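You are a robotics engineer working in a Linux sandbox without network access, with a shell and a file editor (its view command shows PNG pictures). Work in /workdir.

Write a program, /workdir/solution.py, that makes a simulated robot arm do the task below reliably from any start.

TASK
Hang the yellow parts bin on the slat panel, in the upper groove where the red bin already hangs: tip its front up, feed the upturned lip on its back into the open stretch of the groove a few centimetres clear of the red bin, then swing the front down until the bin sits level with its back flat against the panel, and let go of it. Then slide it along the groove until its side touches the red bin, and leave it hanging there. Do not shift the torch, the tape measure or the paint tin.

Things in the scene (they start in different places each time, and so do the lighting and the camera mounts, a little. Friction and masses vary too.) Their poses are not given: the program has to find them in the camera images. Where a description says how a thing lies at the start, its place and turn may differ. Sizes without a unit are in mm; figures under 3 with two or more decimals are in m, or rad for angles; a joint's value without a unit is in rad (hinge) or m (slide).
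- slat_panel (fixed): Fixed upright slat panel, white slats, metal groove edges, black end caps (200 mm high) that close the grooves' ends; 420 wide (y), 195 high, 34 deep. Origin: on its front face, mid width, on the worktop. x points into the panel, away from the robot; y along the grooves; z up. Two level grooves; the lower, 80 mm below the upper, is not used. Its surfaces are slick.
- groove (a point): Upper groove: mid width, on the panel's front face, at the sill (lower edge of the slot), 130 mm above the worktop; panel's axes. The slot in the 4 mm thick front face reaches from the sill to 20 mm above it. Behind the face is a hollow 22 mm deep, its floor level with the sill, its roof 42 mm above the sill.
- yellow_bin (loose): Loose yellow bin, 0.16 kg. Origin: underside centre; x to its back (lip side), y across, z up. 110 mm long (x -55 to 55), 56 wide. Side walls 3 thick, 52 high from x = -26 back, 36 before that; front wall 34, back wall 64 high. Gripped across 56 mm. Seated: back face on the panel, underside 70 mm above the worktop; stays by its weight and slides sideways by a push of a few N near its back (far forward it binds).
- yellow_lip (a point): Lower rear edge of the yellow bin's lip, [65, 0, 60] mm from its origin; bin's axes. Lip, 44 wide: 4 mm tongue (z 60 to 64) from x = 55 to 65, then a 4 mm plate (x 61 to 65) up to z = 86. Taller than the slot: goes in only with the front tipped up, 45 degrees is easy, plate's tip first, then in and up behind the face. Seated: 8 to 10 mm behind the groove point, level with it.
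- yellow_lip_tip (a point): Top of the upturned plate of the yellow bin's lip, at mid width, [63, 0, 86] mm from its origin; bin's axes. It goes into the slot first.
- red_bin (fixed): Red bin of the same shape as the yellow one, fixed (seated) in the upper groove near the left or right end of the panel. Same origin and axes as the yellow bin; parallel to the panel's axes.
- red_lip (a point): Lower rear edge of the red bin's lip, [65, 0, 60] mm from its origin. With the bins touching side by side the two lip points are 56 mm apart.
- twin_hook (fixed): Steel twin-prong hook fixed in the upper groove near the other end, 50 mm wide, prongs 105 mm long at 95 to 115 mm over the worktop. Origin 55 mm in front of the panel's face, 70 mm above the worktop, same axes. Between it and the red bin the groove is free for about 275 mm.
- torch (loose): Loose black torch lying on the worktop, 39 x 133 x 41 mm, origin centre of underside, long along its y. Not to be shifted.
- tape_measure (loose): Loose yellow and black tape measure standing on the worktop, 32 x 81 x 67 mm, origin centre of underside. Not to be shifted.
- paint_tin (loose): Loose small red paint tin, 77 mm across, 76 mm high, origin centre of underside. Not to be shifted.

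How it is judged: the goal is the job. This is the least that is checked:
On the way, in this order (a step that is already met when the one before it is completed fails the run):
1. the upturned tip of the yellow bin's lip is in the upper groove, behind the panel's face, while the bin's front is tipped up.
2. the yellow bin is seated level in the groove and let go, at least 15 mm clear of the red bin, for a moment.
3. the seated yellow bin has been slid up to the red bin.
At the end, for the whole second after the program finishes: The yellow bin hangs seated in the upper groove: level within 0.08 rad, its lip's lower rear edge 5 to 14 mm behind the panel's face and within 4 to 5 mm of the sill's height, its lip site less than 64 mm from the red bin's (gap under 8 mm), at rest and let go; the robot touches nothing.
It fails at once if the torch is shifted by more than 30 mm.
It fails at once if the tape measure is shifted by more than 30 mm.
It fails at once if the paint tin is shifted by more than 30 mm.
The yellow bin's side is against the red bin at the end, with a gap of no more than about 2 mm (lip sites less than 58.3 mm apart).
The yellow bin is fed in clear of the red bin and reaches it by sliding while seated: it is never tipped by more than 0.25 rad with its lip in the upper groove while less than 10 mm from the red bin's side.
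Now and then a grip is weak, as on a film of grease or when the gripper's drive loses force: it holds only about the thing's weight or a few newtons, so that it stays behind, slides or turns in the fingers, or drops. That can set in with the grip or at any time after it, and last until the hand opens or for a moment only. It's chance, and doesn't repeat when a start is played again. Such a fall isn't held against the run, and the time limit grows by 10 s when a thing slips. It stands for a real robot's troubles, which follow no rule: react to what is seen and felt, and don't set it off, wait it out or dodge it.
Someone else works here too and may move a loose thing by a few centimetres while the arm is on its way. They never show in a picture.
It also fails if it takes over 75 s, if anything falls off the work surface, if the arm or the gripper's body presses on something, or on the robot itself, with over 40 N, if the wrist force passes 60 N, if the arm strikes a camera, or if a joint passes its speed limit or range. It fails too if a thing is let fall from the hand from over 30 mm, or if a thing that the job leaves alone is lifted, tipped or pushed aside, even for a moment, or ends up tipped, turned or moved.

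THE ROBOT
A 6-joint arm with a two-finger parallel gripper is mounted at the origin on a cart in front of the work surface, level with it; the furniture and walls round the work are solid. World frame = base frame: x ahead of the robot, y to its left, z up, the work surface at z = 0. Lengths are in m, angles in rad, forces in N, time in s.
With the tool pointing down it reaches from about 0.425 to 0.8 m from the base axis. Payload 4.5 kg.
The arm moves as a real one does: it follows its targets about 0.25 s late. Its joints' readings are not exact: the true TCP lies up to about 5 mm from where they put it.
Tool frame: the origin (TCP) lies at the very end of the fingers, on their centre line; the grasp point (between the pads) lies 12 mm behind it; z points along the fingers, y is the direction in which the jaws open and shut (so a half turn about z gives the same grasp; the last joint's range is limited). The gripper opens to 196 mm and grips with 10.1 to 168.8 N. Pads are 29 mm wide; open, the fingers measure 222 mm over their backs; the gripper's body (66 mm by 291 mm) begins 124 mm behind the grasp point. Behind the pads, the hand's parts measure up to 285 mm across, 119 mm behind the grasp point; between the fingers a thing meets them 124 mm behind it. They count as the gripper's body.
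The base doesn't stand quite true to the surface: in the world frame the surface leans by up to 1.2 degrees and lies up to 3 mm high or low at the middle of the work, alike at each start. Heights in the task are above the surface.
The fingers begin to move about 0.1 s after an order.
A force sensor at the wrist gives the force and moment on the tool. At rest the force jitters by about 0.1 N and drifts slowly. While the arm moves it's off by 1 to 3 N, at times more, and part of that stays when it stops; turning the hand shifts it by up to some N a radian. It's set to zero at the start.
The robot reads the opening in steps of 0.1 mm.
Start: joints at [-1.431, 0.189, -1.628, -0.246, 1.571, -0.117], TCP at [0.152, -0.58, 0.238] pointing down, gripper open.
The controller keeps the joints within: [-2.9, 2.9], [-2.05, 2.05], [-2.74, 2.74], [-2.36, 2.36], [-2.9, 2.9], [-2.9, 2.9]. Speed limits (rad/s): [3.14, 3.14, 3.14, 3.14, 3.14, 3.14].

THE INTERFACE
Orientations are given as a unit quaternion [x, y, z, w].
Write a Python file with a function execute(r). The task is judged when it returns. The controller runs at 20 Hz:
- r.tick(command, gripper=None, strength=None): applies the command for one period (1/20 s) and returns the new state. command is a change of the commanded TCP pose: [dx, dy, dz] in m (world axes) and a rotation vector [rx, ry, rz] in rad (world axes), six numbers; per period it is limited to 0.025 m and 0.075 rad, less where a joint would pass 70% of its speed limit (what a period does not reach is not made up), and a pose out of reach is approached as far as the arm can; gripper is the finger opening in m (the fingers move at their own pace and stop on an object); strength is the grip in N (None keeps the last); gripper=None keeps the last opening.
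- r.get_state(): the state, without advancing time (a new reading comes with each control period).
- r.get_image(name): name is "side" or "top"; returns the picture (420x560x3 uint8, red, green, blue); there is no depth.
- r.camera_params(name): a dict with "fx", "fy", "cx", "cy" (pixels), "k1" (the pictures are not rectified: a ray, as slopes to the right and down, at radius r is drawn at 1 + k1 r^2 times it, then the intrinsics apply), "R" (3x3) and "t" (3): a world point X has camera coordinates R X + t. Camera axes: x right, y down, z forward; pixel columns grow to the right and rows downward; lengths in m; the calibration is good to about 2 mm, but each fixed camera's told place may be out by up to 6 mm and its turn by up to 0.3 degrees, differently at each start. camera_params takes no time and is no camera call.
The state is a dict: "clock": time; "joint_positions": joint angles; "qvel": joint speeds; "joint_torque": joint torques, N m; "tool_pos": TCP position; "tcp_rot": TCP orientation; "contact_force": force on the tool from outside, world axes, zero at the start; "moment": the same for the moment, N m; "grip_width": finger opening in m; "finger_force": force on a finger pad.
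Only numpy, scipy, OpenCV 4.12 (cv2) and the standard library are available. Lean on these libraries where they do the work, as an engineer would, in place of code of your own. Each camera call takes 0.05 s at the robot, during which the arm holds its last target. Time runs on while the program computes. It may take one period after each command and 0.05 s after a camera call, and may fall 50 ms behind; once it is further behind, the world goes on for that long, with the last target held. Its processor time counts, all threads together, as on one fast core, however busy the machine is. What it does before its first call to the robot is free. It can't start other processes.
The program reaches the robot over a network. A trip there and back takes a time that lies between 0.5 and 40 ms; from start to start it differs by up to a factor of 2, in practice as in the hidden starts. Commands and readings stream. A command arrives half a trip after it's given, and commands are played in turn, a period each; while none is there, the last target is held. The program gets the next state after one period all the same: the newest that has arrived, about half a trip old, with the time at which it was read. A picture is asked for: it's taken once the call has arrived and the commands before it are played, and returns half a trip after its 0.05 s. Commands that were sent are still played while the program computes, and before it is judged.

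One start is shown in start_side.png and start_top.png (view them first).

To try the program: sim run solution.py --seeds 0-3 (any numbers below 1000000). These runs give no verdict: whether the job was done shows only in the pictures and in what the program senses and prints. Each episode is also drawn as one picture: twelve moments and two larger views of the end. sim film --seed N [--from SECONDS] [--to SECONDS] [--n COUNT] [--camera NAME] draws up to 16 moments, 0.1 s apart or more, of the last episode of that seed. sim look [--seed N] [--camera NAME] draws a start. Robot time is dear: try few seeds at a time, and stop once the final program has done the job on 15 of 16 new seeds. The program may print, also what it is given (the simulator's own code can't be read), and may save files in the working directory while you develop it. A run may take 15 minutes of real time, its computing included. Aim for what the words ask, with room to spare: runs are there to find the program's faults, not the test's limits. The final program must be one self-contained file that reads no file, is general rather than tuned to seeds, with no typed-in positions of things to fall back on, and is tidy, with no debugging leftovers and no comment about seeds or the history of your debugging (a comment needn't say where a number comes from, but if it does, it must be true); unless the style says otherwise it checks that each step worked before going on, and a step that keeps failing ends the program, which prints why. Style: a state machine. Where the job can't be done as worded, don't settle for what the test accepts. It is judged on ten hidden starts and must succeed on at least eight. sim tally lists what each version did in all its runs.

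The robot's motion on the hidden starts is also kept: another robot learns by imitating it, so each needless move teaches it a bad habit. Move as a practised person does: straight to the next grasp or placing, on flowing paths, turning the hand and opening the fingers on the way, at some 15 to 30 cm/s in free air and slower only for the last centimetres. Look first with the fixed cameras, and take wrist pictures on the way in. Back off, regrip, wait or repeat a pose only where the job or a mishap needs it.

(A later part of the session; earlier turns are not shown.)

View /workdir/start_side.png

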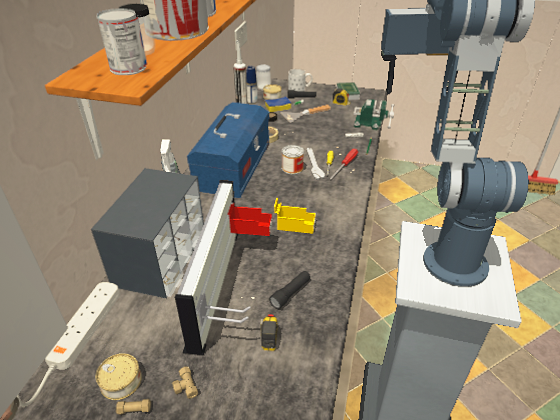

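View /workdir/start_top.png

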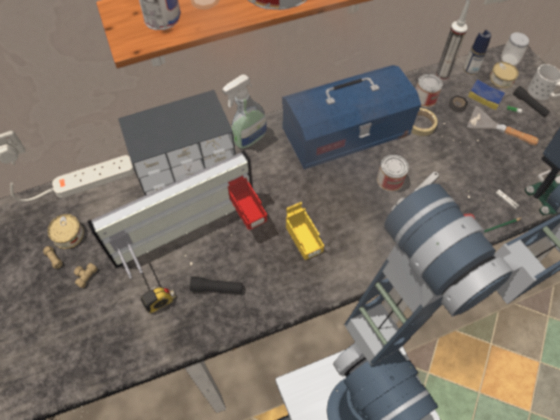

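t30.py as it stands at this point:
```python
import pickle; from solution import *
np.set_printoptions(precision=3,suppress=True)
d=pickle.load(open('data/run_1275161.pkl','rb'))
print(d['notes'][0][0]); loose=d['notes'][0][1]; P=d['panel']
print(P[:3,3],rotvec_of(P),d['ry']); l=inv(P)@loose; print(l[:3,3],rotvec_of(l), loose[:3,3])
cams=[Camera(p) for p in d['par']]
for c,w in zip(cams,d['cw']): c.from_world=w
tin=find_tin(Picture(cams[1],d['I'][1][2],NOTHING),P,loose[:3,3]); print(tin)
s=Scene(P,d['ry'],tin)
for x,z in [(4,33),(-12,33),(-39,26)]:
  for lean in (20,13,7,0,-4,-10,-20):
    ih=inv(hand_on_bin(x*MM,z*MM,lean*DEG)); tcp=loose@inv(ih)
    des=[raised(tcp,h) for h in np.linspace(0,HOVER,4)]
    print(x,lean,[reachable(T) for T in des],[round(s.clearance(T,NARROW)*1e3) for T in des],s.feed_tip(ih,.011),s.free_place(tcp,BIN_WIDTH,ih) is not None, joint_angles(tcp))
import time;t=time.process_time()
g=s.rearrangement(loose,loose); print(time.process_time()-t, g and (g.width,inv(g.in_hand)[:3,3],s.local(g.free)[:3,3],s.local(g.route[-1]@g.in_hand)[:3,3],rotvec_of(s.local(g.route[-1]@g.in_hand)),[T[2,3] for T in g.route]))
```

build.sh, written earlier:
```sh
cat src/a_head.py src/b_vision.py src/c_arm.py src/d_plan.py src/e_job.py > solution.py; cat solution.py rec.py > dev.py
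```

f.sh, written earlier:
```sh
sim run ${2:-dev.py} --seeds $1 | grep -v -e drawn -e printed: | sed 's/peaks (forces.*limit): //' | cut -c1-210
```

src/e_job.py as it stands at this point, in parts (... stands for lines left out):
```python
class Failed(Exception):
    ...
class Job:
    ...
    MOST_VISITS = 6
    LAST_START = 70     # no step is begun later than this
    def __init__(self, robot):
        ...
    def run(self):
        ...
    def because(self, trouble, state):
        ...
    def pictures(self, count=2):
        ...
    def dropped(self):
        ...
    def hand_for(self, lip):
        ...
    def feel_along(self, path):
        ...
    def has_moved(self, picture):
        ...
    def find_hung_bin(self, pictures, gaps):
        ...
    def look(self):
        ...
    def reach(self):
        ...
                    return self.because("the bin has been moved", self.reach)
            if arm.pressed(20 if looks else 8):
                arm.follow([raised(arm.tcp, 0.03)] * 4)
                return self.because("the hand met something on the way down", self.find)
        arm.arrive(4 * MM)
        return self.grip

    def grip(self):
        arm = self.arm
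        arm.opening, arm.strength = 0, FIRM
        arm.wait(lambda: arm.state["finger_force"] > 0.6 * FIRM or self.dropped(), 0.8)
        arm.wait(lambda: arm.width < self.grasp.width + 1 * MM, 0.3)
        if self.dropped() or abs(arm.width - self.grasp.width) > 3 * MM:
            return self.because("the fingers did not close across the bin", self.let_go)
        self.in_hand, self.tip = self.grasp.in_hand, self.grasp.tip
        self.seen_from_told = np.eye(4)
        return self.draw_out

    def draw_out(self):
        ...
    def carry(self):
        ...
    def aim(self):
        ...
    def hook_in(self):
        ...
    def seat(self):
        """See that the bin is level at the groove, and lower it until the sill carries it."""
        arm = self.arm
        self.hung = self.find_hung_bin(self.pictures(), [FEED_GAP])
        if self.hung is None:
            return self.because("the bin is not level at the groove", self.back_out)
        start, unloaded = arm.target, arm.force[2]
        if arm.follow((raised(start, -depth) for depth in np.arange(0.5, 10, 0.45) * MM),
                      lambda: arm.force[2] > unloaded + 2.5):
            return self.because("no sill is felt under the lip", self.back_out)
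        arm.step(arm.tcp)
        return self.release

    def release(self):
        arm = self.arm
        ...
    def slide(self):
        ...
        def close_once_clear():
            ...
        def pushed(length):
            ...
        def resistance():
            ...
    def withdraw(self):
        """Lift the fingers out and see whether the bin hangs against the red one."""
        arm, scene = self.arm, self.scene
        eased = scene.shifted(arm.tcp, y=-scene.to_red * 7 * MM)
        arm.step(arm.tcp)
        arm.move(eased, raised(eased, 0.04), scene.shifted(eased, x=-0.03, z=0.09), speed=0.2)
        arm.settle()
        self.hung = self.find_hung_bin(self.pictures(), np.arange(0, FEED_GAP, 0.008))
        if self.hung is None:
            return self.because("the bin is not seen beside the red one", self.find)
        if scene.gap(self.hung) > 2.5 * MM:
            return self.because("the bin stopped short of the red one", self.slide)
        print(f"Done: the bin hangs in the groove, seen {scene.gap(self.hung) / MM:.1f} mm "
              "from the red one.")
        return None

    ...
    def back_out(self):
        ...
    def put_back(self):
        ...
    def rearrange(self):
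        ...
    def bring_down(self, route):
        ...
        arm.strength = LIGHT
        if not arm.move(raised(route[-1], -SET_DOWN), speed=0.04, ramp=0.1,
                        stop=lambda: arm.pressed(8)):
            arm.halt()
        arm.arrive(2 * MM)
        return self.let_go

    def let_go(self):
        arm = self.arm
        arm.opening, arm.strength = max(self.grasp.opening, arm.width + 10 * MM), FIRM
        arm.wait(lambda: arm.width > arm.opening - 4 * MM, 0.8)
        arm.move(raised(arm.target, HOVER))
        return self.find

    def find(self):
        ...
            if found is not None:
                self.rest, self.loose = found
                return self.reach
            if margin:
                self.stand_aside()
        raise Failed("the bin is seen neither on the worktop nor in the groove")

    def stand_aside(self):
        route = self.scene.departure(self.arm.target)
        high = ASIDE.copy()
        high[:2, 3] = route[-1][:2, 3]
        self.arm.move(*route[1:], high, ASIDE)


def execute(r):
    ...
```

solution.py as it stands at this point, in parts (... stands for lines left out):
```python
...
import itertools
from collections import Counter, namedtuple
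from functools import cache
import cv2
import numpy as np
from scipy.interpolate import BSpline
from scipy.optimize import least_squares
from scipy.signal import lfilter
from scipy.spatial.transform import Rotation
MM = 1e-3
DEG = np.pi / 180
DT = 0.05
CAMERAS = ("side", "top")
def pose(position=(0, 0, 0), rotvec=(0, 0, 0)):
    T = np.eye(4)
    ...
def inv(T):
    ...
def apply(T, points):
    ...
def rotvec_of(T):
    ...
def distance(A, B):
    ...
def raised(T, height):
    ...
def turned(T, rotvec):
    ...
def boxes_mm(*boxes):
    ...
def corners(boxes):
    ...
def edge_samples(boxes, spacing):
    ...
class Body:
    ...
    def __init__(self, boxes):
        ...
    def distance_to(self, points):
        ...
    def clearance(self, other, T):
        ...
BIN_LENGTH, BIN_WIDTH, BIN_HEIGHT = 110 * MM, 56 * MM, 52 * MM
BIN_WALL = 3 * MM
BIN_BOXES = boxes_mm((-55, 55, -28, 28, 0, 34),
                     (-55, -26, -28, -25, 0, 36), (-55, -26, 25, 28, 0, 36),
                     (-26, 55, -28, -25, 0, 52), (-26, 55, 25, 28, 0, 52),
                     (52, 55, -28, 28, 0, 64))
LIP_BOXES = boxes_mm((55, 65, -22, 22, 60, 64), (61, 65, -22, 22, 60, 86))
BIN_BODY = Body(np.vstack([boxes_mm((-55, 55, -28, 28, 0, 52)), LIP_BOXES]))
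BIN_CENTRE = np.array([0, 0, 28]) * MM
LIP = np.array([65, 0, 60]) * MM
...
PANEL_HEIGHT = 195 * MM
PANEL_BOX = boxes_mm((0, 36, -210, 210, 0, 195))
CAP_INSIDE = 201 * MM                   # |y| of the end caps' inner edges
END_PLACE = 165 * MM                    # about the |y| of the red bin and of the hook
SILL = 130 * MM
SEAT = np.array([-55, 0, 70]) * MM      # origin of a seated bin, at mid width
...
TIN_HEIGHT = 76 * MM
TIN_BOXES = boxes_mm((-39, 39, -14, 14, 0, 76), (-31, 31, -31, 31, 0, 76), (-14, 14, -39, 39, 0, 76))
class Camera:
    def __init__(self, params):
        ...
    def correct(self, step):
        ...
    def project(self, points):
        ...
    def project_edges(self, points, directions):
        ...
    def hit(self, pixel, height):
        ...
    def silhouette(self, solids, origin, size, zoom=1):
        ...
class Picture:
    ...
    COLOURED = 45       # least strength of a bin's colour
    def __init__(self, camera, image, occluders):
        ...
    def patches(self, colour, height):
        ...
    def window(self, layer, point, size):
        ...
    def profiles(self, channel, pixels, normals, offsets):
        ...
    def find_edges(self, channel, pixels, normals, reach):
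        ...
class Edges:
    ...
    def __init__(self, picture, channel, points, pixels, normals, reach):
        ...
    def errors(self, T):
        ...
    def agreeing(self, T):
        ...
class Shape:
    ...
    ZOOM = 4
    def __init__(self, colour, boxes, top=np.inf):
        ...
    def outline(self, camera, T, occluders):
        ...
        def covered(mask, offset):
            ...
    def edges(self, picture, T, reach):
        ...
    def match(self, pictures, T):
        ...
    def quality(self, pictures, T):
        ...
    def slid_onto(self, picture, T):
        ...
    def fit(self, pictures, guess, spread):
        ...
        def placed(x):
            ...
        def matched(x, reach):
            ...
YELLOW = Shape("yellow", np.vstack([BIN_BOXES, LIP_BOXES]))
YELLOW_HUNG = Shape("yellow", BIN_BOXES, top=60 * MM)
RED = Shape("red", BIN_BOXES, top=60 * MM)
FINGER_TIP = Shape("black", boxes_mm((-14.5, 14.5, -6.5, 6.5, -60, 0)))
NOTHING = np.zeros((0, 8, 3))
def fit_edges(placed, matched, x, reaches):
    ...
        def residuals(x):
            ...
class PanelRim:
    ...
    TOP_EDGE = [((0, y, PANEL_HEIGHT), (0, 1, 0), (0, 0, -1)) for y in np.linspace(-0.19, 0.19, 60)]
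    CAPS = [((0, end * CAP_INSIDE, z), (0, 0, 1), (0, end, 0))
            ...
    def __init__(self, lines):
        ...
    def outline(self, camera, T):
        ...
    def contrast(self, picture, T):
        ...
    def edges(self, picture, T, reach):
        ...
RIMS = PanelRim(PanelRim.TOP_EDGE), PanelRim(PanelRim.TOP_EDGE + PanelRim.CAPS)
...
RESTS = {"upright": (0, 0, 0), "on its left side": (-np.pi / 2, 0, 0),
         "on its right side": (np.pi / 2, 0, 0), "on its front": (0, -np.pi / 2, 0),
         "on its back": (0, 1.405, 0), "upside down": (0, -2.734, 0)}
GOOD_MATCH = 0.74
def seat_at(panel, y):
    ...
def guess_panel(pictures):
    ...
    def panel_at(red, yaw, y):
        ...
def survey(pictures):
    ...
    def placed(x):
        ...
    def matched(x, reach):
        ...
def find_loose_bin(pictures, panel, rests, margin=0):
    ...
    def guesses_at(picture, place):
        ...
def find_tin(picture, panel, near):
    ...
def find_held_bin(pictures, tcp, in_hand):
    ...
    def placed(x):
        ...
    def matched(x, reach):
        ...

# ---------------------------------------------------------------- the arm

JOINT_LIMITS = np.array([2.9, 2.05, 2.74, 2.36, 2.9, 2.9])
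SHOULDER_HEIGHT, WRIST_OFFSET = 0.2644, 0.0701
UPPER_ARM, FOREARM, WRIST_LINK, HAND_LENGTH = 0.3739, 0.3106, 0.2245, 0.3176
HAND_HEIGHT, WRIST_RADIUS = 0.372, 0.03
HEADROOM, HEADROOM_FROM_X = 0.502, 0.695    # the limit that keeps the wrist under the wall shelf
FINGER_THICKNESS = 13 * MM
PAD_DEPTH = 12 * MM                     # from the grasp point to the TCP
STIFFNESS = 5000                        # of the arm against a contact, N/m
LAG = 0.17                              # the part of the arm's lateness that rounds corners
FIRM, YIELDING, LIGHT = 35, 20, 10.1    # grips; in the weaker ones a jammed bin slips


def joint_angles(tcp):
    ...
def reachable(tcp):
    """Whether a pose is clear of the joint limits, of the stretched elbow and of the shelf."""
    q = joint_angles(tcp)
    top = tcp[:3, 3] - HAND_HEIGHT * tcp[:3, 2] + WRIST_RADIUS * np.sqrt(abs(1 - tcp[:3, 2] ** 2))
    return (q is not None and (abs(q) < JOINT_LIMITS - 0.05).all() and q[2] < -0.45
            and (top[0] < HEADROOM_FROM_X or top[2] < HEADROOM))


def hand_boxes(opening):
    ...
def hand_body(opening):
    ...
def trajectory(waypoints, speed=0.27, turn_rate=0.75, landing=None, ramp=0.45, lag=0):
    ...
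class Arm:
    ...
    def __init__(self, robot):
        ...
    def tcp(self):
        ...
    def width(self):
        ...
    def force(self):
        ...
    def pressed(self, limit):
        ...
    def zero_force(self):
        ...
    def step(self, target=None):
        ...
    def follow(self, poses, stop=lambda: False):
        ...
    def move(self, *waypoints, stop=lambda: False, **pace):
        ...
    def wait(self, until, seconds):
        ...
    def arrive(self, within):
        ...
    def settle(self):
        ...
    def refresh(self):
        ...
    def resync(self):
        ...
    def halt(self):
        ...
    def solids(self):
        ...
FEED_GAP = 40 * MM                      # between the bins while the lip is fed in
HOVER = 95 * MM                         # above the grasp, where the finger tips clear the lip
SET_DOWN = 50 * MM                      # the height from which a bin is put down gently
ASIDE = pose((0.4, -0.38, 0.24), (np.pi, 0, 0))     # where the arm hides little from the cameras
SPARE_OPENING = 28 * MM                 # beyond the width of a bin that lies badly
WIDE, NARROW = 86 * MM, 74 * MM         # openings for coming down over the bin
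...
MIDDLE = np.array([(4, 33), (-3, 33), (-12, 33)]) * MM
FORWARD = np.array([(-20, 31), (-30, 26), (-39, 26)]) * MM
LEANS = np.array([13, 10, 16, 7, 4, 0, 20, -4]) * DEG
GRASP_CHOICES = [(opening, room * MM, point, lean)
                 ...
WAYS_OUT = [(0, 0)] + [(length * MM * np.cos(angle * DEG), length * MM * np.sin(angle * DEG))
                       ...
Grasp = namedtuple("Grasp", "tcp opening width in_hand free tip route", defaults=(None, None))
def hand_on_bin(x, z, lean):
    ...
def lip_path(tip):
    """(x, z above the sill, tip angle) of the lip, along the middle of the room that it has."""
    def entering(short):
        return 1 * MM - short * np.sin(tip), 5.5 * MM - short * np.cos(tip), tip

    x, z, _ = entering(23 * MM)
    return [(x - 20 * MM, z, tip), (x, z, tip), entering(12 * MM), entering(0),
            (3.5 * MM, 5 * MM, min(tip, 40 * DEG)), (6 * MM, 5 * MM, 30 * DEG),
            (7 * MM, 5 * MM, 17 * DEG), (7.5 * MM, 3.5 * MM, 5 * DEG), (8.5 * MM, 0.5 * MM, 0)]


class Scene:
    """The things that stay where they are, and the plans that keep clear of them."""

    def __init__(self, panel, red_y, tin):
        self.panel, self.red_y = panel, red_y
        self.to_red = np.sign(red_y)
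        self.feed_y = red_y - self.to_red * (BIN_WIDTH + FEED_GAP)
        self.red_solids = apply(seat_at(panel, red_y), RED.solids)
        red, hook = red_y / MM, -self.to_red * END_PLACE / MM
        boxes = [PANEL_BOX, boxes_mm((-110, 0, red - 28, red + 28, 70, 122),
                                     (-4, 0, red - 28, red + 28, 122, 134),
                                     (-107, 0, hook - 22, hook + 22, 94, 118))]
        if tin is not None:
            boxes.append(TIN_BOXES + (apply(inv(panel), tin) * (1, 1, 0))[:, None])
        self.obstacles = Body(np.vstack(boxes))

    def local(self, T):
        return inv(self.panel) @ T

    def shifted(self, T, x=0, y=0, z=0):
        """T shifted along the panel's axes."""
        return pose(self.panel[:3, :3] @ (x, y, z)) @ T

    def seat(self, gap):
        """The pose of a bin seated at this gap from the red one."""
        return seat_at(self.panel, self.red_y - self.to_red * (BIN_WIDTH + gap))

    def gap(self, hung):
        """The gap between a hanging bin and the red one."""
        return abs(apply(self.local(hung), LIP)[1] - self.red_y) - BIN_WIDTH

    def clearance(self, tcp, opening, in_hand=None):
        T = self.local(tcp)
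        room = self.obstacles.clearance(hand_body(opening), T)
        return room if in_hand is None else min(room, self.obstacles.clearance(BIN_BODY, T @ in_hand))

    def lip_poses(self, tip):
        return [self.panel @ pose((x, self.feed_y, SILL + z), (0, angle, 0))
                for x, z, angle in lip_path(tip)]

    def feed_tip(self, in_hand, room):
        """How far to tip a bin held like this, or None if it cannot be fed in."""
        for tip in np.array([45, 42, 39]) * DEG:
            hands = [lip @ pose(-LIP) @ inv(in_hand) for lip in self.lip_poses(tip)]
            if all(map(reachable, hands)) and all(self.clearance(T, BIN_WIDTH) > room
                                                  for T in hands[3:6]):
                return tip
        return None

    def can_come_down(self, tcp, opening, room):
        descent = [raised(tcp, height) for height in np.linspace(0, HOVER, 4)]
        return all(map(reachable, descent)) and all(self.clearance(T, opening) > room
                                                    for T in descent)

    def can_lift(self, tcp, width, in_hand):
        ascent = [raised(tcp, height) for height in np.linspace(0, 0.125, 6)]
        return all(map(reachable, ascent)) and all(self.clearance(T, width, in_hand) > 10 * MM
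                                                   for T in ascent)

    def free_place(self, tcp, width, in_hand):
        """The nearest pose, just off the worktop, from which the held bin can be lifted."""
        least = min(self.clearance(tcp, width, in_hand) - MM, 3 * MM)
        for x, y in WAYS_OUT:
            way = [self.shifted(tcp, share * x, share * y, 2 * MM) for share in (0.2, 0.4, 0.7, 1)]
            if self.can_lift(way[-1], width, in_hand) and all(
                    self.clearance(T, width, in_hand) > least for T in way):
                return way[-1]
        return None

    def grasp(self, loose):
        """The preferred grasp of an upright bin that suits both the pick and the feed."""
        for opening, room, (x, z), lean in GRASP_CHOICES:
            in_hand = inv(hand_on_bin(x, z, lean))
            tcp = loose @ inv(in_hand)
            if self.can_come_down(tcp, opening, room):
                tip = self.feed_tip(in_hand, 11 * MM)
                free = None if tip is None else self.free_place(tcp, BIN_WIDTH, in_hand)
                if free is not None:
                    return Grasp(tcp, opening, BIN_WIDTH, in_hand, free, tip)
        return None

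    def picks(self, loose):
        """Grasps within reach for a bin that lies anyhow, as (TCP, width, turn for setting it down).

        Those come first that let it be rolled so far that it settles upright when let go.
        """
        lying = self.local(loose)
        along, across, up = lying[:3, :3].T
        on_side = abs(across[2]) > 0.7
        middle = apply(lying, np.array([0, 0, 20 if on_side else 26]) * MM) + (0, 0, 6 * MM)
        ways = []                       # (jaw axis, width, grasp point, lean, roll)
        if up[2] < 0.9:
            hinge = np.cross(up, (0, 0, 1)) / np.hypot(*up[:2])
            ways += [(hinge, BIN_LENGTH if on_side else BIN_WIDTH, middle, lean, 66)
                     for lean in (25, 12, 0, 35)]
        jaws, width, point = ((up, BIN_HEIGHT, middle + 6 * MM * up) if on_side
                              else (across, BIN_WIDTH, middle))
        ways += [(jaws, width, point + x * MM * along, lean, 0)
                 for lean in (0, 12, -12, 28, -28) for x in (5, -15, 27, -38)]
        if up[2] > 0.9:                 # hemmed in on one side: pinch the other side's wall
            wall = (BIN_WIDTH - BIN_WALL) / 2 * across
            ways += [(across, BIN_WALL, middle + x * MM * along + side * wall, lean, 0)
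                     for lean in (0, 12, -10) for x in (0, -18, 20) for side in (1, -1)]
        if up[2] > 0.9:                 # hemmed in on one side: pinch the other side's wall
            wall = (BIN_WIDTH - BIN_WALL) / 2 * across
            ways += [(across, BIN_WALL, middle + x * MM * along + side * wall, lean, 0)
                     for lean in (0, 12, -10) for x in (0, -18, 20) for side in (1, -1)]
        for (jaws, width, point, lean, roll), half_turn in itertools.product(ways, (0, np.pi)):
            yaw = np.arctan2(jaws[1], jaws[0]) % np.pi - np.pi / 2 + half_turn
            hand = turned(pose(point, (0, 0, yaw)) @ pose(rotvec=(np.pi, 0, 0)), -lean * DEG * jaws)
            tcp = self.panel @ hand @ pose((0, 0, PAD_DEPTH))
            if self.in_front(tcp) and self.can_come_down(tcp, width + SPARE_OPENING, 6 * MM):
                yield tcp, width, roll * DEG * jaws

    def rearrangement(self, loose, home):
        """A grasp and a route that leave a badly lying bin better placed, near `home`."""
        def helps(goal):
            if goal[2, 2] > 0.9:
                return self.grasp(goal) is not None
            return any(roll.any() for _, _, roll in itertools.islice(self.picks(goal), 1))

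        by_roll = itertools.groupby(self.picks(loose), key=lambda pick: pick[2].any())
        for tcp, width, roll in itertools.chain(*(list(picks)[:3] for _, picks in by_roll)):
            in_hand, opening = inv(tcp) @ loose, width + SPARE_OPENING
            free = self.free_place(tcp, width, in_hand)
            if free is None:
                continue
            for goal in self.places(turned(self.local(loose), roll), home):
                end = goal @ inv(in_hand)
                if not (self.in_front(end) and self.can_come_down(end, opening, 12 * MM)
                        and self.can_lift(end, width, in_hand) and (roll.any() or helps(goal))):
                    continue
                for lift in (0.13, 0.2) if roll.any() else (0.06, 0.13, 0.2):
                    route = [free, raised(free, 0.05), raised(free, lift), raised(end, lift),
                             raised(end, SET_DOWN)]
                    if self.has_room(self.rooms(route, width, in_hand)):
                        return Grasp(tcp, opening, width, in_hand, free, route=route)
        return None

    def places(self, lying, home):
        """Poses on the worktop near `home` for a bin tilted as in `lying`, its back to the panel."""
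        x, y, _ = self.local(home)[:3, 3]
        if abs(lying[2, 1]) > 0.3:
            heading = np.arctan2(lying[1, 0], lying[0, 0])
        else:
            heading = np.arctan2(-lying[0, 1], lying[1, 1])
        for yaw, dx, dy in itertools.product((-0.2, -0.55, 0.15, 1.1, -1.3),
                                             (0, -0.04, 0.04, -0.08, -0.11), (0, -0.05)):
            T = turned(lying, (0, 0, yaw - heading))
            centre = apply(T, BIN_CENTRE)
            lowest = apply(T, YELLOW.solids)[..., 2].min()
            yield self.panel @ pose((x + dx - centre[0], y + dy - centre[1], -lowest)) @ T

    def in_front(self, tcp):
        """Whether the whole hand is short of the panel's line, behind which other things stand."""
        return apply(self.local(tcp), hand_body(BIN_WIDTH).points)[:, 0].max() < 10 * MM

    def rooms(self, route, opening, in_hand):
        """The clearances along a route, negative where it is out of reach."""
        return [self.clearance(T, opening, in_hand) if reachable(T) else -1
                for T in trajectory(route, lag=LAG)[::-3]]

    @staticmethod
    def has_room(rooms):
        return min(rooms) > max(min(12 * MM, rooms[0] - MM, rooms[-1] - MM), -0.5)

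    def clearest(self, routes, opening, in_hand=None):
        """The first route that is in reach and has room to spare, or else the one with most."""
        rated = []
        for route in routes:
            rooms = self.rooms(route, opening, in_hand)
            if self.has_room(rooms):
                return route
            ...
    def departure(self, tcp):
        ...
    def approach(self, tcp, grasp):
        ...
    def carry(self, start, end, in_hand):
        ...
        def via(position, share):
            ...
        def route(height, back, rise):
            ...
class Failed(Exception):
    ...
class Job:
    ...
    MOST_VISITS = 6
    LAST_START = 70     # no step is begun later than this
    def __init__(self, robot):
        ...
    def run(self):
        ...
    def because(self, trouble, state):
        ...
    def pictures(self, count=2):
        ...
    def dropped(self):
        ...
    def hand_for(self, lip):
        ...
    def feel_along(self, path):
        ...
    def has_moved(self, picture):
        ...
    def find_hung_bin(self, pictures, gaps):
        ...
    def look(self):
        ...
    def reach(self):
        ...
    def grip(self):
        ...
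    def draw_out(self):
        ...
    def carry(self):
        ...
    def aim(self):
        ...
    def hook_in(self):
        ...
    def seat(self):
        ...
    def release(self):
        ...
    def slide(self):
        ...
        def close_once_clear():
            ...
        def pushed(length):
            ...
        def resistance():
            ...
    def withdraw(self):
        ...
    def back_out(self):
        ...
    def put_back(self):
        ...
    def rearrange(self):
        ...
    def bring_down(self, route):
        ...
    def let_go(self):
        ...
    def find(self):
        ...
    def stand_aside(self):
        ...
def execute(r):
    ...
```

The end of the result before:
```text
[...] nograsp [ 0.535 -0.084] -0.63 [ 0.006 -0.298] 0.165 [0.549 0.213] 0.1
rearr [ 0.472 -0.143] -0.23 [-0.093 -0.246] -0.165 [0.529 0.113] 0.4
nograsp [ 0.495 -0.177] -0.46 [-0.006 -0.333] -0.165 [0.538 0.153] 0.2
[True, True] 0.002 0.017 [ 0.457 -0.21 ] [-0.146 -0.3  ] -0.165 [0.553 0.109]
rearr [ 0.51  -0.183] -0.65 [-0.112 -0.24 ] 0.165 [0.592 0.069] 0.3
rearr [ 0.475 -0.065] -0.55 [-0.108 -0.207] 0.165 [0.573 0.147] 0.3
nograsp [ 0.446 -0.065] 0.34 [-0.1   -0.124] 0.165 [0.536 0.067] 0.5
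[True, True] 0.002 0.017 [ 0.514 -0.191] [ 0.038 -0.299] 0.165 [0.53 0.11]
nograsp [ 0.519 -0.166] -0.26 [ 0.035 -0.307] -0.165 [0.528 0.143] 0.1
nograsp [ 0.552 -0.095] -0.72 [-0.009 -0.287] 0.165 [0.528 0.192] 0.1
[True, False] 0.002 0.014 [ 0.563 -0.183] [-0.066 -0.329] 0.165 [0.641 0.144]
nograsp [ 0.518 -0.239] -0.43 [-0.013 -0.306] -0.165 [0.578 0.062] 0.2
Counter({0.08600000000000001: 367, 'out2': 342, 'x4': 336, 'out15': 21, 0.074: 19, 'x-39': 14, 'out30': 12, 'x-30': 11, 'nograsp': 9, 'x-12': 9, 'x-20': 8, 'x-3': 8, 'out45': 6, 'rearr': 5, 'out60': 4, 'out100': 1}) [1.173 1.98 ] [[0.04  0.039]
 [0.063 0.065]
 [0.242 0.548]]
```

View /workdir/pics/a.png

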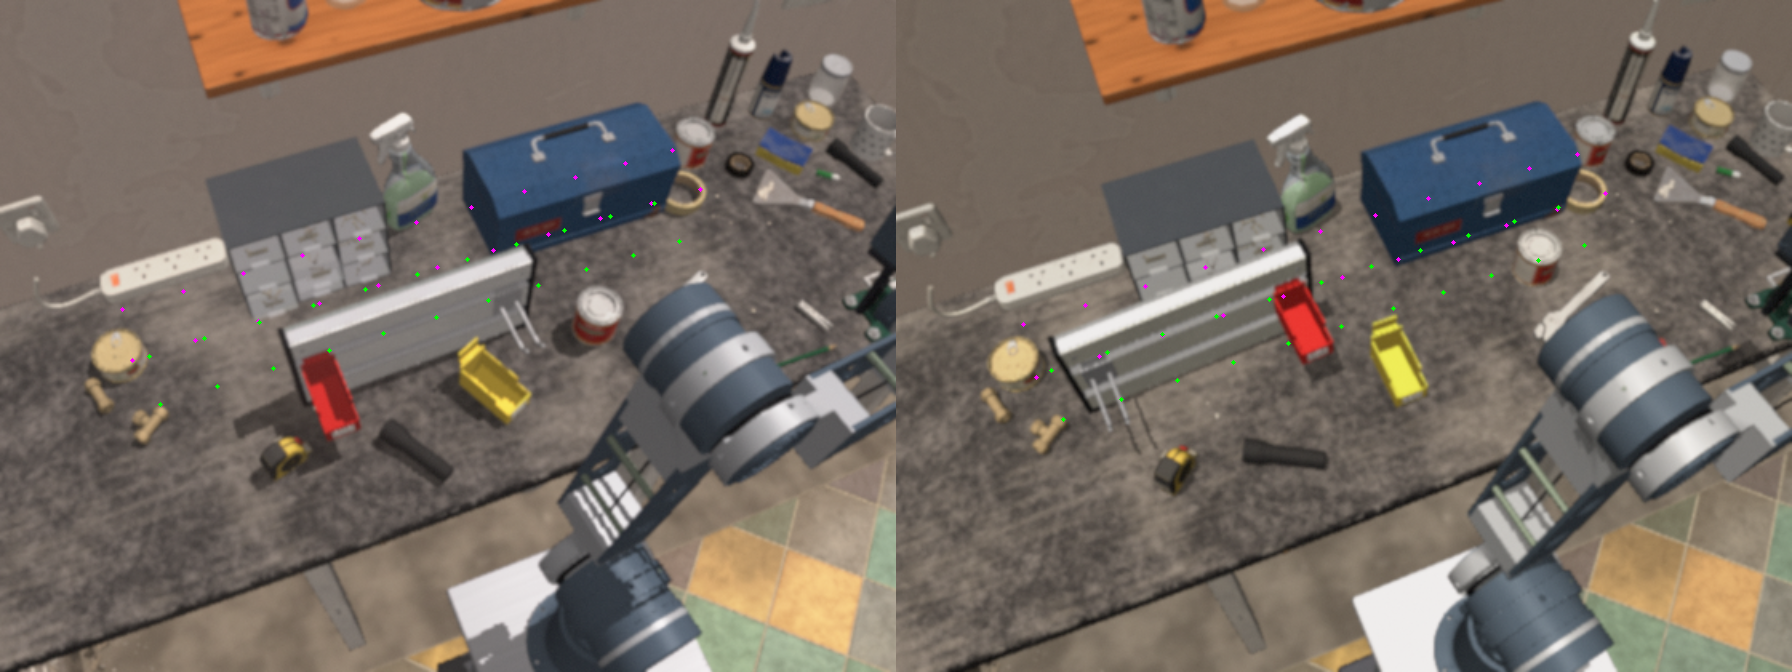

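```bash
cd /workdir; python3 - <<'E'
from ed import *
f='c_arm.py'
sub(f,"HEADROOM, HEADROOM_FROM_X = 0.502, 0.695    # the limit that keeps the wrist under the wall shelf\n",
"BACK_LINE = 0.695                       # the x beyond which the wall shelf and the stores begin\nHEADROOM = 0.502                        # under the shelf\n")
sub(f,"top[0] < HEADROOM_FROM_X","top[0] < BACK_LINE")
f='d_plan.py'
between(f,"    def in_front(self, tcp):","    def rooms(",'''    @staticmethod
    def in_front(tcp):
        """Whether the whole hand is short of the things that stand along the wall."""
        return apply(tcp, hand_body(BIN_WIDTH).points)[:, 0].max() < BACK_LINE - 15 * MM

''')
sub(f,"                return self.grasp(goal) is not None\n","                grasp = self.grasp(goal)\n                return grasp is not None and grasp.opening == WIDE\n")
E
sh build.sh; grep -n -A8 'def in_front' solution.py
export OMP_NUM_THREADS=1; python3 t30.py | tail -1; python3 tp.py; cat ed.py; cat inj.py
```

```text
881:    def in_front(tcp):
882-        """Whether the whole hand is short of the things that stand along the wall."""
883-        return apply(tcp, hand_body(BIN_WIDTH).points)[:, 0].max() < BACK_LINE - 15 * MM
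884-
885-    def rooms(self, route, opening, in_hand):
886-        """The clearances along a route, negative where it is out of reach."""
887-        return [self.clearance(T, opening, in_hand) if reachable(T) else -1
888-                for T in trajectory(route, lag=LAG)[::-3]]
889-
0.13121238999999996 (0.003, array([-0.   ,  0.026,  0.02 ]), array([-0.129, -0.074,  0.022]), array([-0.103, -0.099,  0.05 ]), array([ 0.  , -0.  ,  0.15]), [np.float64(0.018961845711723893), np.float64(0.0689618457117239), np.float64(0.07896184571172389), np.float64(0.0771832929740524), np.float64(0.0671832929740524)])
rearr [ 0.557 -0.243] 0.66 [ 0.106 -0.419] 0.165 [0.529 0.188] 0.3
[True, True] 0.003 0.012 [ 0.516 -0.217] [-0.072 -0.445] -0.165 [0.63  0.219]
[True, False] 0.126 0.018 [ 0.394 -0.161] [-0.287 -0.367] -0.165 [0.664 0.219]
rearr [ 0.45  -0.102] -0.63 [-0.063 -0.308] 0.165 [0.526 0.202] 0.2
rearr [ 0.546 -0.136] -0.56 [-0.017 -0.345] 0.165 [0.594 0.206] 0.3
[True, False] 0.03 0.018 [ 0.56  -0.091] [-0.151 -0.296] -0.165 [0.659 0.226]
rearr [ 0.553 -0.104] -0.58 [-0.087 -0.236] 0.165 [0.636 0.134] 0.3
rearr [ 0.47  -0.028] -0.37 [-0.074 -0.246] -0.165 [0.549 0.216] 0.3
rearr [ 0.535 -0.084] -0.63 [ 0.006 -0.298] 0.165 [0.549 0.213] 0.4
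rearr [ 0.472 -0.143] -0.23 [-0.093 -0.246] -0.165 [0.529 0.113] 0.4
rearr [ 0.495 -0.177] -0.46 [-0.006 -0.333] -0.165 [0.538 0.153] 0.3
[True, True] 0.002 0.017 [ 0.457 -0.21 ] [-0.146 -0.3  ] -0.165 [0.553 0.109]
rearr [ 0.51  -0.183] -0.65 [-0.112 -0.24 ] 0.165 [0.592 0.069] 0.2
rearr [ 0.475 -0.065] -0.55 [-0.108 -0.207] 0.165 [0.573 0.147] 0.2
nograsp [ 0.446 -0.065] 0.34 [-0.1   -0.124] 0.165 [0.536 0.067] 0.5
[True, True] 0.002 0.017 [ 0.514 -0.191] [ 0.038 -0.299] 0.165 [0.53 0.11]
rearr [ 0.519 -0.166] -0.26 [ 0.035 -0.307] -0.165 [0.528 0.143] 0.4
nograsp [ 0.552 -0.095] -0.72 [-0.009 -0.287] 0.165 [0.528 0.192] 0.1
[True, False] 0.002 0.014 [ 0.563 -0.183] [-0.066 -0.329] 0.165 [0.641 0.144]
nograsp [ 0.518 -0.239] -0.43 [-0.013 -0.306] -0.165 [0.578 0.062] 0.1
Counter({0.08600000000000001: 367, 'out2': 342, 'x4': 336, 'out15': 21, 0.074: 19, 'x-39': 14, 'out30': 12, 'rearr': 11, 'x-30': 11, 'x-12': 9, 'x-20': 8, 'x-3': 8, 'out45': 6, 'out60': 4, 'nograsp': 3, 'out100': 1}) [1.173 1.98 ] [[0.04  0.039]
 [0.066 0.064]
 [0.22  0.556]]
def sub(f,a,b):
    f='src/'+f; s=open(f).read(); assert s.count(a)==1,(f,a,s.count(a)); open(f,'w').write(s.replace(a,b))
def between(f,a,b,new):
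    f='src/'+f; s=open(f).read(); i=s.index(a); j=s.index(b,i); open(f,'w').write(s[:i]+new+s[j:])

_PLAN={1293064:('carry',22),1318413:('carry',32),1299105:('carry',42),1307730:('hook_in',15),1299102:('carry',30),1287957:('hook_in',50),1296736:('carry',48),1291607:('hook_in',65),1290924:('carry',20)}
def _inj(s,g):
    name,k=_PLAN[int(s.r.camera_params('side')['t'][2]*1e6)]
    if s.name==name or getattr(s,'n',0)>=k: s.n=getattr(s,'n',0)+1
    return 0.06 if k<=getattr(s,'n',0)<k+5 else g
_Rec.inject=_inj
```

```bash
cd /workdir; cat > t31.py <<'E'
import pickle,glob,os; from solution import *
np.set_printoptions(precision=1,suppress=True,linewidth=200)
for f in sorted(glob.glob('data/run_*.pkl'),key=os.path.getmtime)[-7:]:
    d=pickle.load(open(f,'rb')); L=d['L']; P=d['panel'][:3,:3]
    idx=[i for i,x in enumerate(L) if x['name']=='seat']
    print(f)
    for i in range(idx[0]-2,idx[-1]+6):
        x=L[i]; print('  %.2f %-8s'%(x['clock'],x['name']),x['f']@P,'z %.1f cmd %.1f'%(x['tool_pos'][2]*1e3,x['cmd'][2]*1e3),'w %.1f'%(x['grip_width']*1e3))
E
python3 t31.py | head -120
```

```text
data/run_1285605.pkl
  12.43 hook_in  [-1.3 -0.  -0.5] z 96.7 cmd 95.3 w 55.9
  12.48 hook_in  [-1.2 -0.1 -0.8] z 96.3 cmd 95.3 w 55.9
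  12.67 seat     [-0.9 -0.4 -0.5] z 95.7 cmd 94.8 w 55.9
  12.72 seat     [-1.1 -0.4 -0.7] z 95.6 cmd 94.3 w 55.9
  12.77 seat     [-1.  -0.4 -0.1] z 95.5 cmd 93.9 w 55.9
  12.82 seat     [-1.2 -0.2 -0.4] z 95.3 cmd 93.4 w 55.9
  12.87 seat     [-1.3 -0.3 -0.4] z 95.0 cmd 93.0 w 55.9
  12.92 seat     [-2.  -0.3  1.8] z 94.7 cmd 92.5 w 55.9
  12.97 seat     [-4.1 -0.4  4.9] z 94.7 cmd 92.1 w 55.9
  13.02 seat     [-15.5  -1.3  15. ] z 94.6 cmd 94.7 w 55.9
  13.07 release  [-20.5  -1.7  19.7] z 94.5 cmd 94.7 w 55.9
  13.12 release  [-19.4  -1.4  18.7] z 94.5 cmd 94.7 w 55.9
  13.17 release  [-1.9 -0.   0.2] z 94.4 cmd 94.7 w 58.5
  13.22 release  [-1.4 -0.3  1.9] z 94.3 cmd 94.7 w 66.4
  13.27 release  [-1.2 -0.6  1.4] z 94.1 cmd 94.7 w 71.3
data/run_1298891.pkl
  12.47 hook_in  [-0.4  0.1  0.9] z 89.6 cmd 88.1 w 55.9
  12.53 hook_in  [-0.6 -0.3  0.8] z 89.3 cmd 88.1 w 55.9
  12.71 seat     [-0.4  0.2  0.7] z 88.6 cmd 87.6 w 55.9
  12.76 seat     [-0.3  0.2  0.9] z 88.4 cmd 87.1 w 55.9
  12.81 seat     [-0.3  0.3  0.7] z 88.3 cmd 86.7 w 55.9
  12.86 seat     [-0.1  0.6  0.7] z 88.1 cmd 86.2 w 55.9
  12.91 seat     [-0.3  0.7  0.6] z 87.8 cmd 85.8 w 55.9
  12.96 seat     [-0.3  0.5  0.9] z 87.4 cmd 85.3 w 55.9
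  13.01 seat     [-0.3 -0.   0.8] z 87.1 cmd 84.9 w 55.9
  13.06 seat     [-0.2 -0.1  1.2] z 86.6 cmd 84.4 w 55.9
  13.11 seat     [-0.1  0.   0.9] z 86.2 cmd 84.0 w 55.9
  13.16 seat     [-0.9 -0.   3.4] z 85.9 cmd 83.5 w 55.9
  13.21 seat     [-0.7 -0.   4.1] z 85.8 cmd 85.9 w 55.9
  13.26 release  [-1.4 -0.1  5.7] z 85.7 cmd 85.9 w 55.9
  13.31 release  [-1.5 -0.1  5.7] z 85.7 cmd 85.9 w 55.9
  13.36 release  [-0.7  0.1  2.3] z 85.6 cmd 85.9 w 58.5
  13.41 release  [-0.1  0.2  2.1] z 85.3 cmd 85.9 w 66.4
  13.46 release  [-0.2  0.2  2.5] z 85.1 cmd 85.9 w 71.3
data/run_1330607.pkl
  13.07 hook_in  [0.  0.3 0.4] z 90.3 cmd 88.8 w 55.9
  13.12 hook_in  [-0.2 -0.   0.2] z 89.9 cmd 88.8 w 55.9
  13.32 seat     [ 1.3  0.  -0.1] z 89.2 cmd 88.3 w 55.9
  13.38 seat     [ 1.2 -0.2  0. ] z 89.1 cmd 87.8 w 55.9
  13.43 seat     [ 1.3 -0.1 -0.2] z 89.0 cmd 87.4 w 55.9
  13.47 seat     [ 1.7  0.3 -0.3] z 88.8 cmd 86.9 w 55.9
  13.53 seat     [ 1.9 -0.2  0.2] z 88.5 cmd 86.5 w 55.9
  13.57 seat     [ 1.7 -0.3  0.3] z 88.2 cmd 86.0 w 55.9
  13.62 seat     [ 1.1 -0.3  2.3] z 88.0 cmd 85.6 w 55.9
  13.68 seat     [-5.7 -2.5  8.9] z 87.9 cmd 88.0 w 55.9
  13.72 release  [-11.1  -4.   13.9] z 87.7 cmd 88.0 w 55.9
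  13.78 release  [-11.4  -4.4  14.1] z 87.7 cmd 88.0 w 55.9
  13.82 release  [ 0.5 -1.9  0.1] z 87.6 cmd 88.0 w 57.6
  13.88 release  [1.4 0.1 1. ] z 87.5 cmd 88.0 w 64.9
  13.93 release  [ 1.8 -0.3  0.9] z 87.3 cmd 88.0 w 70.8
data/run_1295003.pkl
  13.29 hook_in  [-2.4  0.2 -0.2] z 90.8 cmd 89.7 w 55.9
  13.34 hook_in  [-1.8 -0.   0.2] z 90.6 cmd 89.7 w 55.9
  13.53 seat     [-1.3 -0.  -0.3] z 90.1 cmd 89.2 w 55.9
  13.57 seat     [-1.6 -0.1 -0.5] z 90.0 cmd 88.8 w 55.9
  13.62 seat     [-1.3  0.2 -0. ] z 89.9 cmd 88.3 w 55.9
  13.68 seat     [-1.4  0.3 -0.1] z 89.7 cmd 87.9 w 55.9
  13.72 seat     [-1.3  0.1  0.8] z 89.5 cmd 87.4 w 55.9
  13.78 seat     [-3.4 -0.6  3.6] z 89.3 cmd 87.0 w 55.9
  13.82 seat     [-11.4  -1.7  11. ] z 89.1 cmd 89.3 w 55.9
  13.88 release  [-14.2  -2.1  13.4] z 88.9 cmd 89.3 w 55.9
  13.93 release  [-14.2  -2.   13.3] z 88.9 cmd 89.3 w 55.9
  13.97 release  [-1.9  0.5  0.9] z 88.8 cmd 89.3 w 58.5
  14.03 release  [-1.  -0.1  1.8] z 88.8 cmd 89.3 w 66.4
  14.07 release  [-1.3  0.4  1.7] z 88.6 cmd 89.3 w 71.3
data/run_1298748.pkl
  12.87 hook_in  [-2.4 -0.1  1.9] z 93.4 cmd 92.1 w 55.9
  12.92 hook_in  [-2.1 -0.1  1.5] z 93.1 cmd 92.1 w 55.9
  13.11 seat     [-2.  -0.3  1. ] z 92.4 cmd 91.6 w 55.9
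  13.16 seat     [-1.8 -0.   1.3] z 92.3 cmd 91.1 w 55.9
  13.21 seat     [-2.2  0.1  1.4] z 92.2 cmd 90.7 w 55.9
  13.26 seat     [-1.8  0.1  1.5] z 92.0 cmd 90.2 w 55.9
  13.31 seat     [-2.1 -0.4  1.4] z 91.7 cmd 89.8 w 55.9
  13.36 seat     [-2.3 -0.1  1. ] z 91.4 cmd 89.3 w 55.9
  13.41 seat     [-1.9 -0.   1. ] z 91.0 cmd 88.9 w 55.9
  13.46 seat     [-1.8  0.1  1.1] z 90.6 cmd 88.4 w 55.9
  13.51 seat     [-1.5 -0.3  1.2] z 90.2 cmd 88.0 w 55.9
  13.56 seat     [-1.3 -0.4  0.9] z 89.8 cmd 87.5 w 55.9
  13.61 seat     [-1.4  0.3  1.2] z 89.3 cmd 87.1 w 55.9
  13.66 seat     [-1.5  0.3  1.5] z 88.9 cmd 86.6 w 55.9
  13.71 seat     [-1.9 -0.2  3. ] z 88.5 cmd 86.2 w 55.9
  13.76 seat     [-2.7 -0.1  5. ] z 88.4 cmd 85.7 w 55.9
  13.81 seat     [-3.4  0.   6.6] z 88.3 cmd 88.4 w 55.9
  13.86 release  [-3.   0.1  7.3] z 88.1 cmd 88.4 w 55.9
  13.91 release  [-3.6 -0.1  7.7] z 88.1 cmd 88.4 w 55.9
  13.96 release  [-2.2  0.   2.5] z 87.8 cmd 88.4 w 58.5
  14.01 release  [-1.9  0.2  2.7] z 87.5 cmd 88.4 w 66.4
  14.06 release  [-2.  -0.1  2.3] z 87.3 cmd 88.4 w 71.3
data/run_1279945.pkl
  11.87 hook_in  [0.7 0.8 1.1] z 94.9 cmd 93.5 w 55.9
  11.92 hook_in  [0.8 0.5 1. ] z 94.6 cmd 93.5 w 55.9
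  12.09 seat     [1.  0.3 0.2] z 94.0 cmd 93.0 w 55.9
  12.14 seat     [0.7 0.3 0.4] z 93.8 cmd 92.6 w 55.9
  12.19 seat     [1.2 0.6 0.7] z 93.7 cmd 92.1 w 55.9
  12.24 seat     [0.7 0.4 0.7] z 93.5 cmd 91.7 w 55.9
  12.29 seat     [0.6 0.1 0.7] z 93.2 cmd 91.2 w 55.9
  12.34 seat     [ 0.1 -0.2  0.8] z 92.8 cmd 90.8 w 55.9
  12.39 seat     [-0.1  0.1  2.7] z 92.6 cmd 90.3 w 55.9
  12.44 seat     [-0.1 -0.   4.3] z 92.4 cmd 89.9 w 55.9
  12.49 seat     [-2.7 -0.8  7.5] z 92.2 cmd 92.4 w 55.9
  12.54 release  [-8.5 -1.6 13.8] z 92.1 cmd 92.4 w 55.9
  12.59 release  [-9.6 -1.4 14.5] z 92.0 cmd 92.4 w 55.9
  12.64 release  [0.4 0.2 1.9] z 91.9 cmd 92.4 w 58.5
  12.69 release  [ 0.8 -0.1  2.6] z 91.8 cmd 92.4 w 66.4
  12.74 release  [0.9 0.2 2.3] z 91.5 cmd 92.4 w 71.3
data/run_1278257.pkl
  12.51 hook_in  [-2.3  0.3 -0.3] z 92.1 cmd 91.2 w 55.9
  12.56 hook_in  [-2.   0.  -0.1] z 91.9 cmd 91.2 w 55.9
  12.74 seat     [-1.  -0.1 -0.9] z 91.6 cmd 90.7 w 55.9
  12.79 seat     [-0.7  0.  -0.9] z 91.5 cmd 90.3 w 55.9
  12.84 seat     [-0.5  0.2 -0.7] z 91.4 cmd 89.8 w 55.9
  12.89 seat     [-0.4  0.2 -0.7] z 91.2 cmd 89.4 w 55.9
  12.94 seat     [-0.3  0.4 -0.6] z 90.9 cmd 88.9 w 55.9
  12.99 seat     [-0.4  0.1 -0.1] z 90.6 cmd 88.5 w 55.9
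  13.04 seat     [-1.  -0.2  1.6] z 90.4 cmd 88.0 w 55.9
  13.09 seat     [-1.9 -0.3  3.1] z 90.3 cmd 90.4 w 55.9
  13.14 release  [-2.3 -0.7  4.7] z 90.1 cmd 90.4 w 55.9
  13.19 release  [-4.3 -1.1  6.6] z 90.0 cmd 90.4 w 55.9
  13.24 release  [-0.2 -0.1  0.9] z 89.9 cmd 90.4 w 58.5
```

```bash
cd /workdir; python3 - <<'E'
from ed import *
f='e_job.py'
sub(f,'''        arm.step(arm.tcp)
        return self.release

    def release(self):
''','''        arm.step(raised(arm.tcp, 1.5 * MM))     # brakes the hand, which follows late
        return self.release

    def release(self):
        """Open the fingers clear of the hanging bin."""
''')
sub(f,"np.arange(0.5, 10, 0.45)","np.arange(0.5, 10, 0.4)")
sub(f,'''    def grip(self):
''','''    def grip(self):
        """Close the fingers and check by their width that they hold the bin."""
''')
sub(f,'''    def let_go(self):
''','''    def let_go(self):
        """Leave the bin on the worktop and lift the hand clear."""
''')
sub(f,'''    def stand_aside(self):
''','''    def stand_aside(self):
        """Move the arm to where it hides little from the cameras."""
''')
E
sh build.sh; sh f.sh 30-31
```

```text
seed 30: ran (30.29 s, 0.85 s of it while the program computed)
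  {'wrist_N': 20.15, 'joint_speed': 0.54}
      0.0 look     F 0.0 panel [532.3  63.3  -2.7] yaw 0.03 red 167 bin [-103.4  -98.5    0. ] yaw 0.41
      0.1 reach    F 3.4 
      5.4 grip     F 2.3 
      5.7 draw_out F 3.4 [-15.   0.   2.]
      6.2 rearrange F21.0 
     10.2 let_go   F20.9 
     11.3 find     F 2.8 upright [ -98.6 -104.9   -0. ] [-0.   0.   0.1]
     12.0 reach    F 5.1 
     14.5 grip     F 3.5 lean -0 x -39 open 74 tip 45 ff 35
     14.8 draw_out F 4.5 [-10.6  10.6   2. ]
     15.2 carry    F 4.0 minff 35
     17.3 aim      F 2.8 shift [ 3.8 -0.2  0.5] slip [-1.7  0.  -0.2] [-0.1  0.7  0.2] q 0.84
     18.1 hook_in  F 1.8 minff 20
     22.1 seat     F 8.1  lip [  9.2  66.2 130. ] rot [ 0. -0.  0.] gap 44.3 iou 0.83
     22.6 release  F 9.3 
     22.8 slide    F 6.9 end -2.8
    Done: the bin hangs in the groove, seen 0.5 mm from the red one.
     27.3 withdraw F 9.0  lip [  9.7 110.1 129.4] rot [ 0.  -0.1  0. ] gap 0.5 iou 0.89
    key 1275161
seed 31: ran (19.75 s, 0.43 s of it while the program computed)
  {'wrist_N': 13.19, 'joint_speed': 0.57}; upsets: ['yellow_bin was moved 18 mm at 2.7 s']
      0.0 look     F 0.0 panel [655.4 122.   -1.7] yaw -0.01 red -168 bin [-170.2 -259.4   -0. ] yaw -0.24
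    3.1 s: the bin has been moved; next: reach
      0.1 reach    F 2.8 
      3.1 reach    F 3.6 
      4.9 grip     F 4.6 lean 13 x 4 open 86 tip 45 ff 34
      5.2 draw_out F 0.0 [0. 0. 2.]
      5.2 carry    F 4.9 minff 35
      7.5 aim      F 4.8 shift [ 5.  -4.9  1.7] slip [-7.   0.  -2.3] [ 0.1  0.  -0.1] q 0.89
      8.3 hook_in  F 2.4 minff 20
     12.5 seat     F13.0  lip [  9.9 -74.4 129.6] rot [-0. -0. -0.] gap 37.3 iou 0.88
     13.0 release  F16.0 
     13.2 slide    F 4.9 end 1.9
    Done: the bin hangs in the groove, seen 0.5 mm from the red one.
     16.8 withdraw F 6.8  lip [   8.9 -111.2  129.7] rot [-0.  -0.2 -0.2] gap 0.5 iou 0.89
    key 1285605
2 run
```

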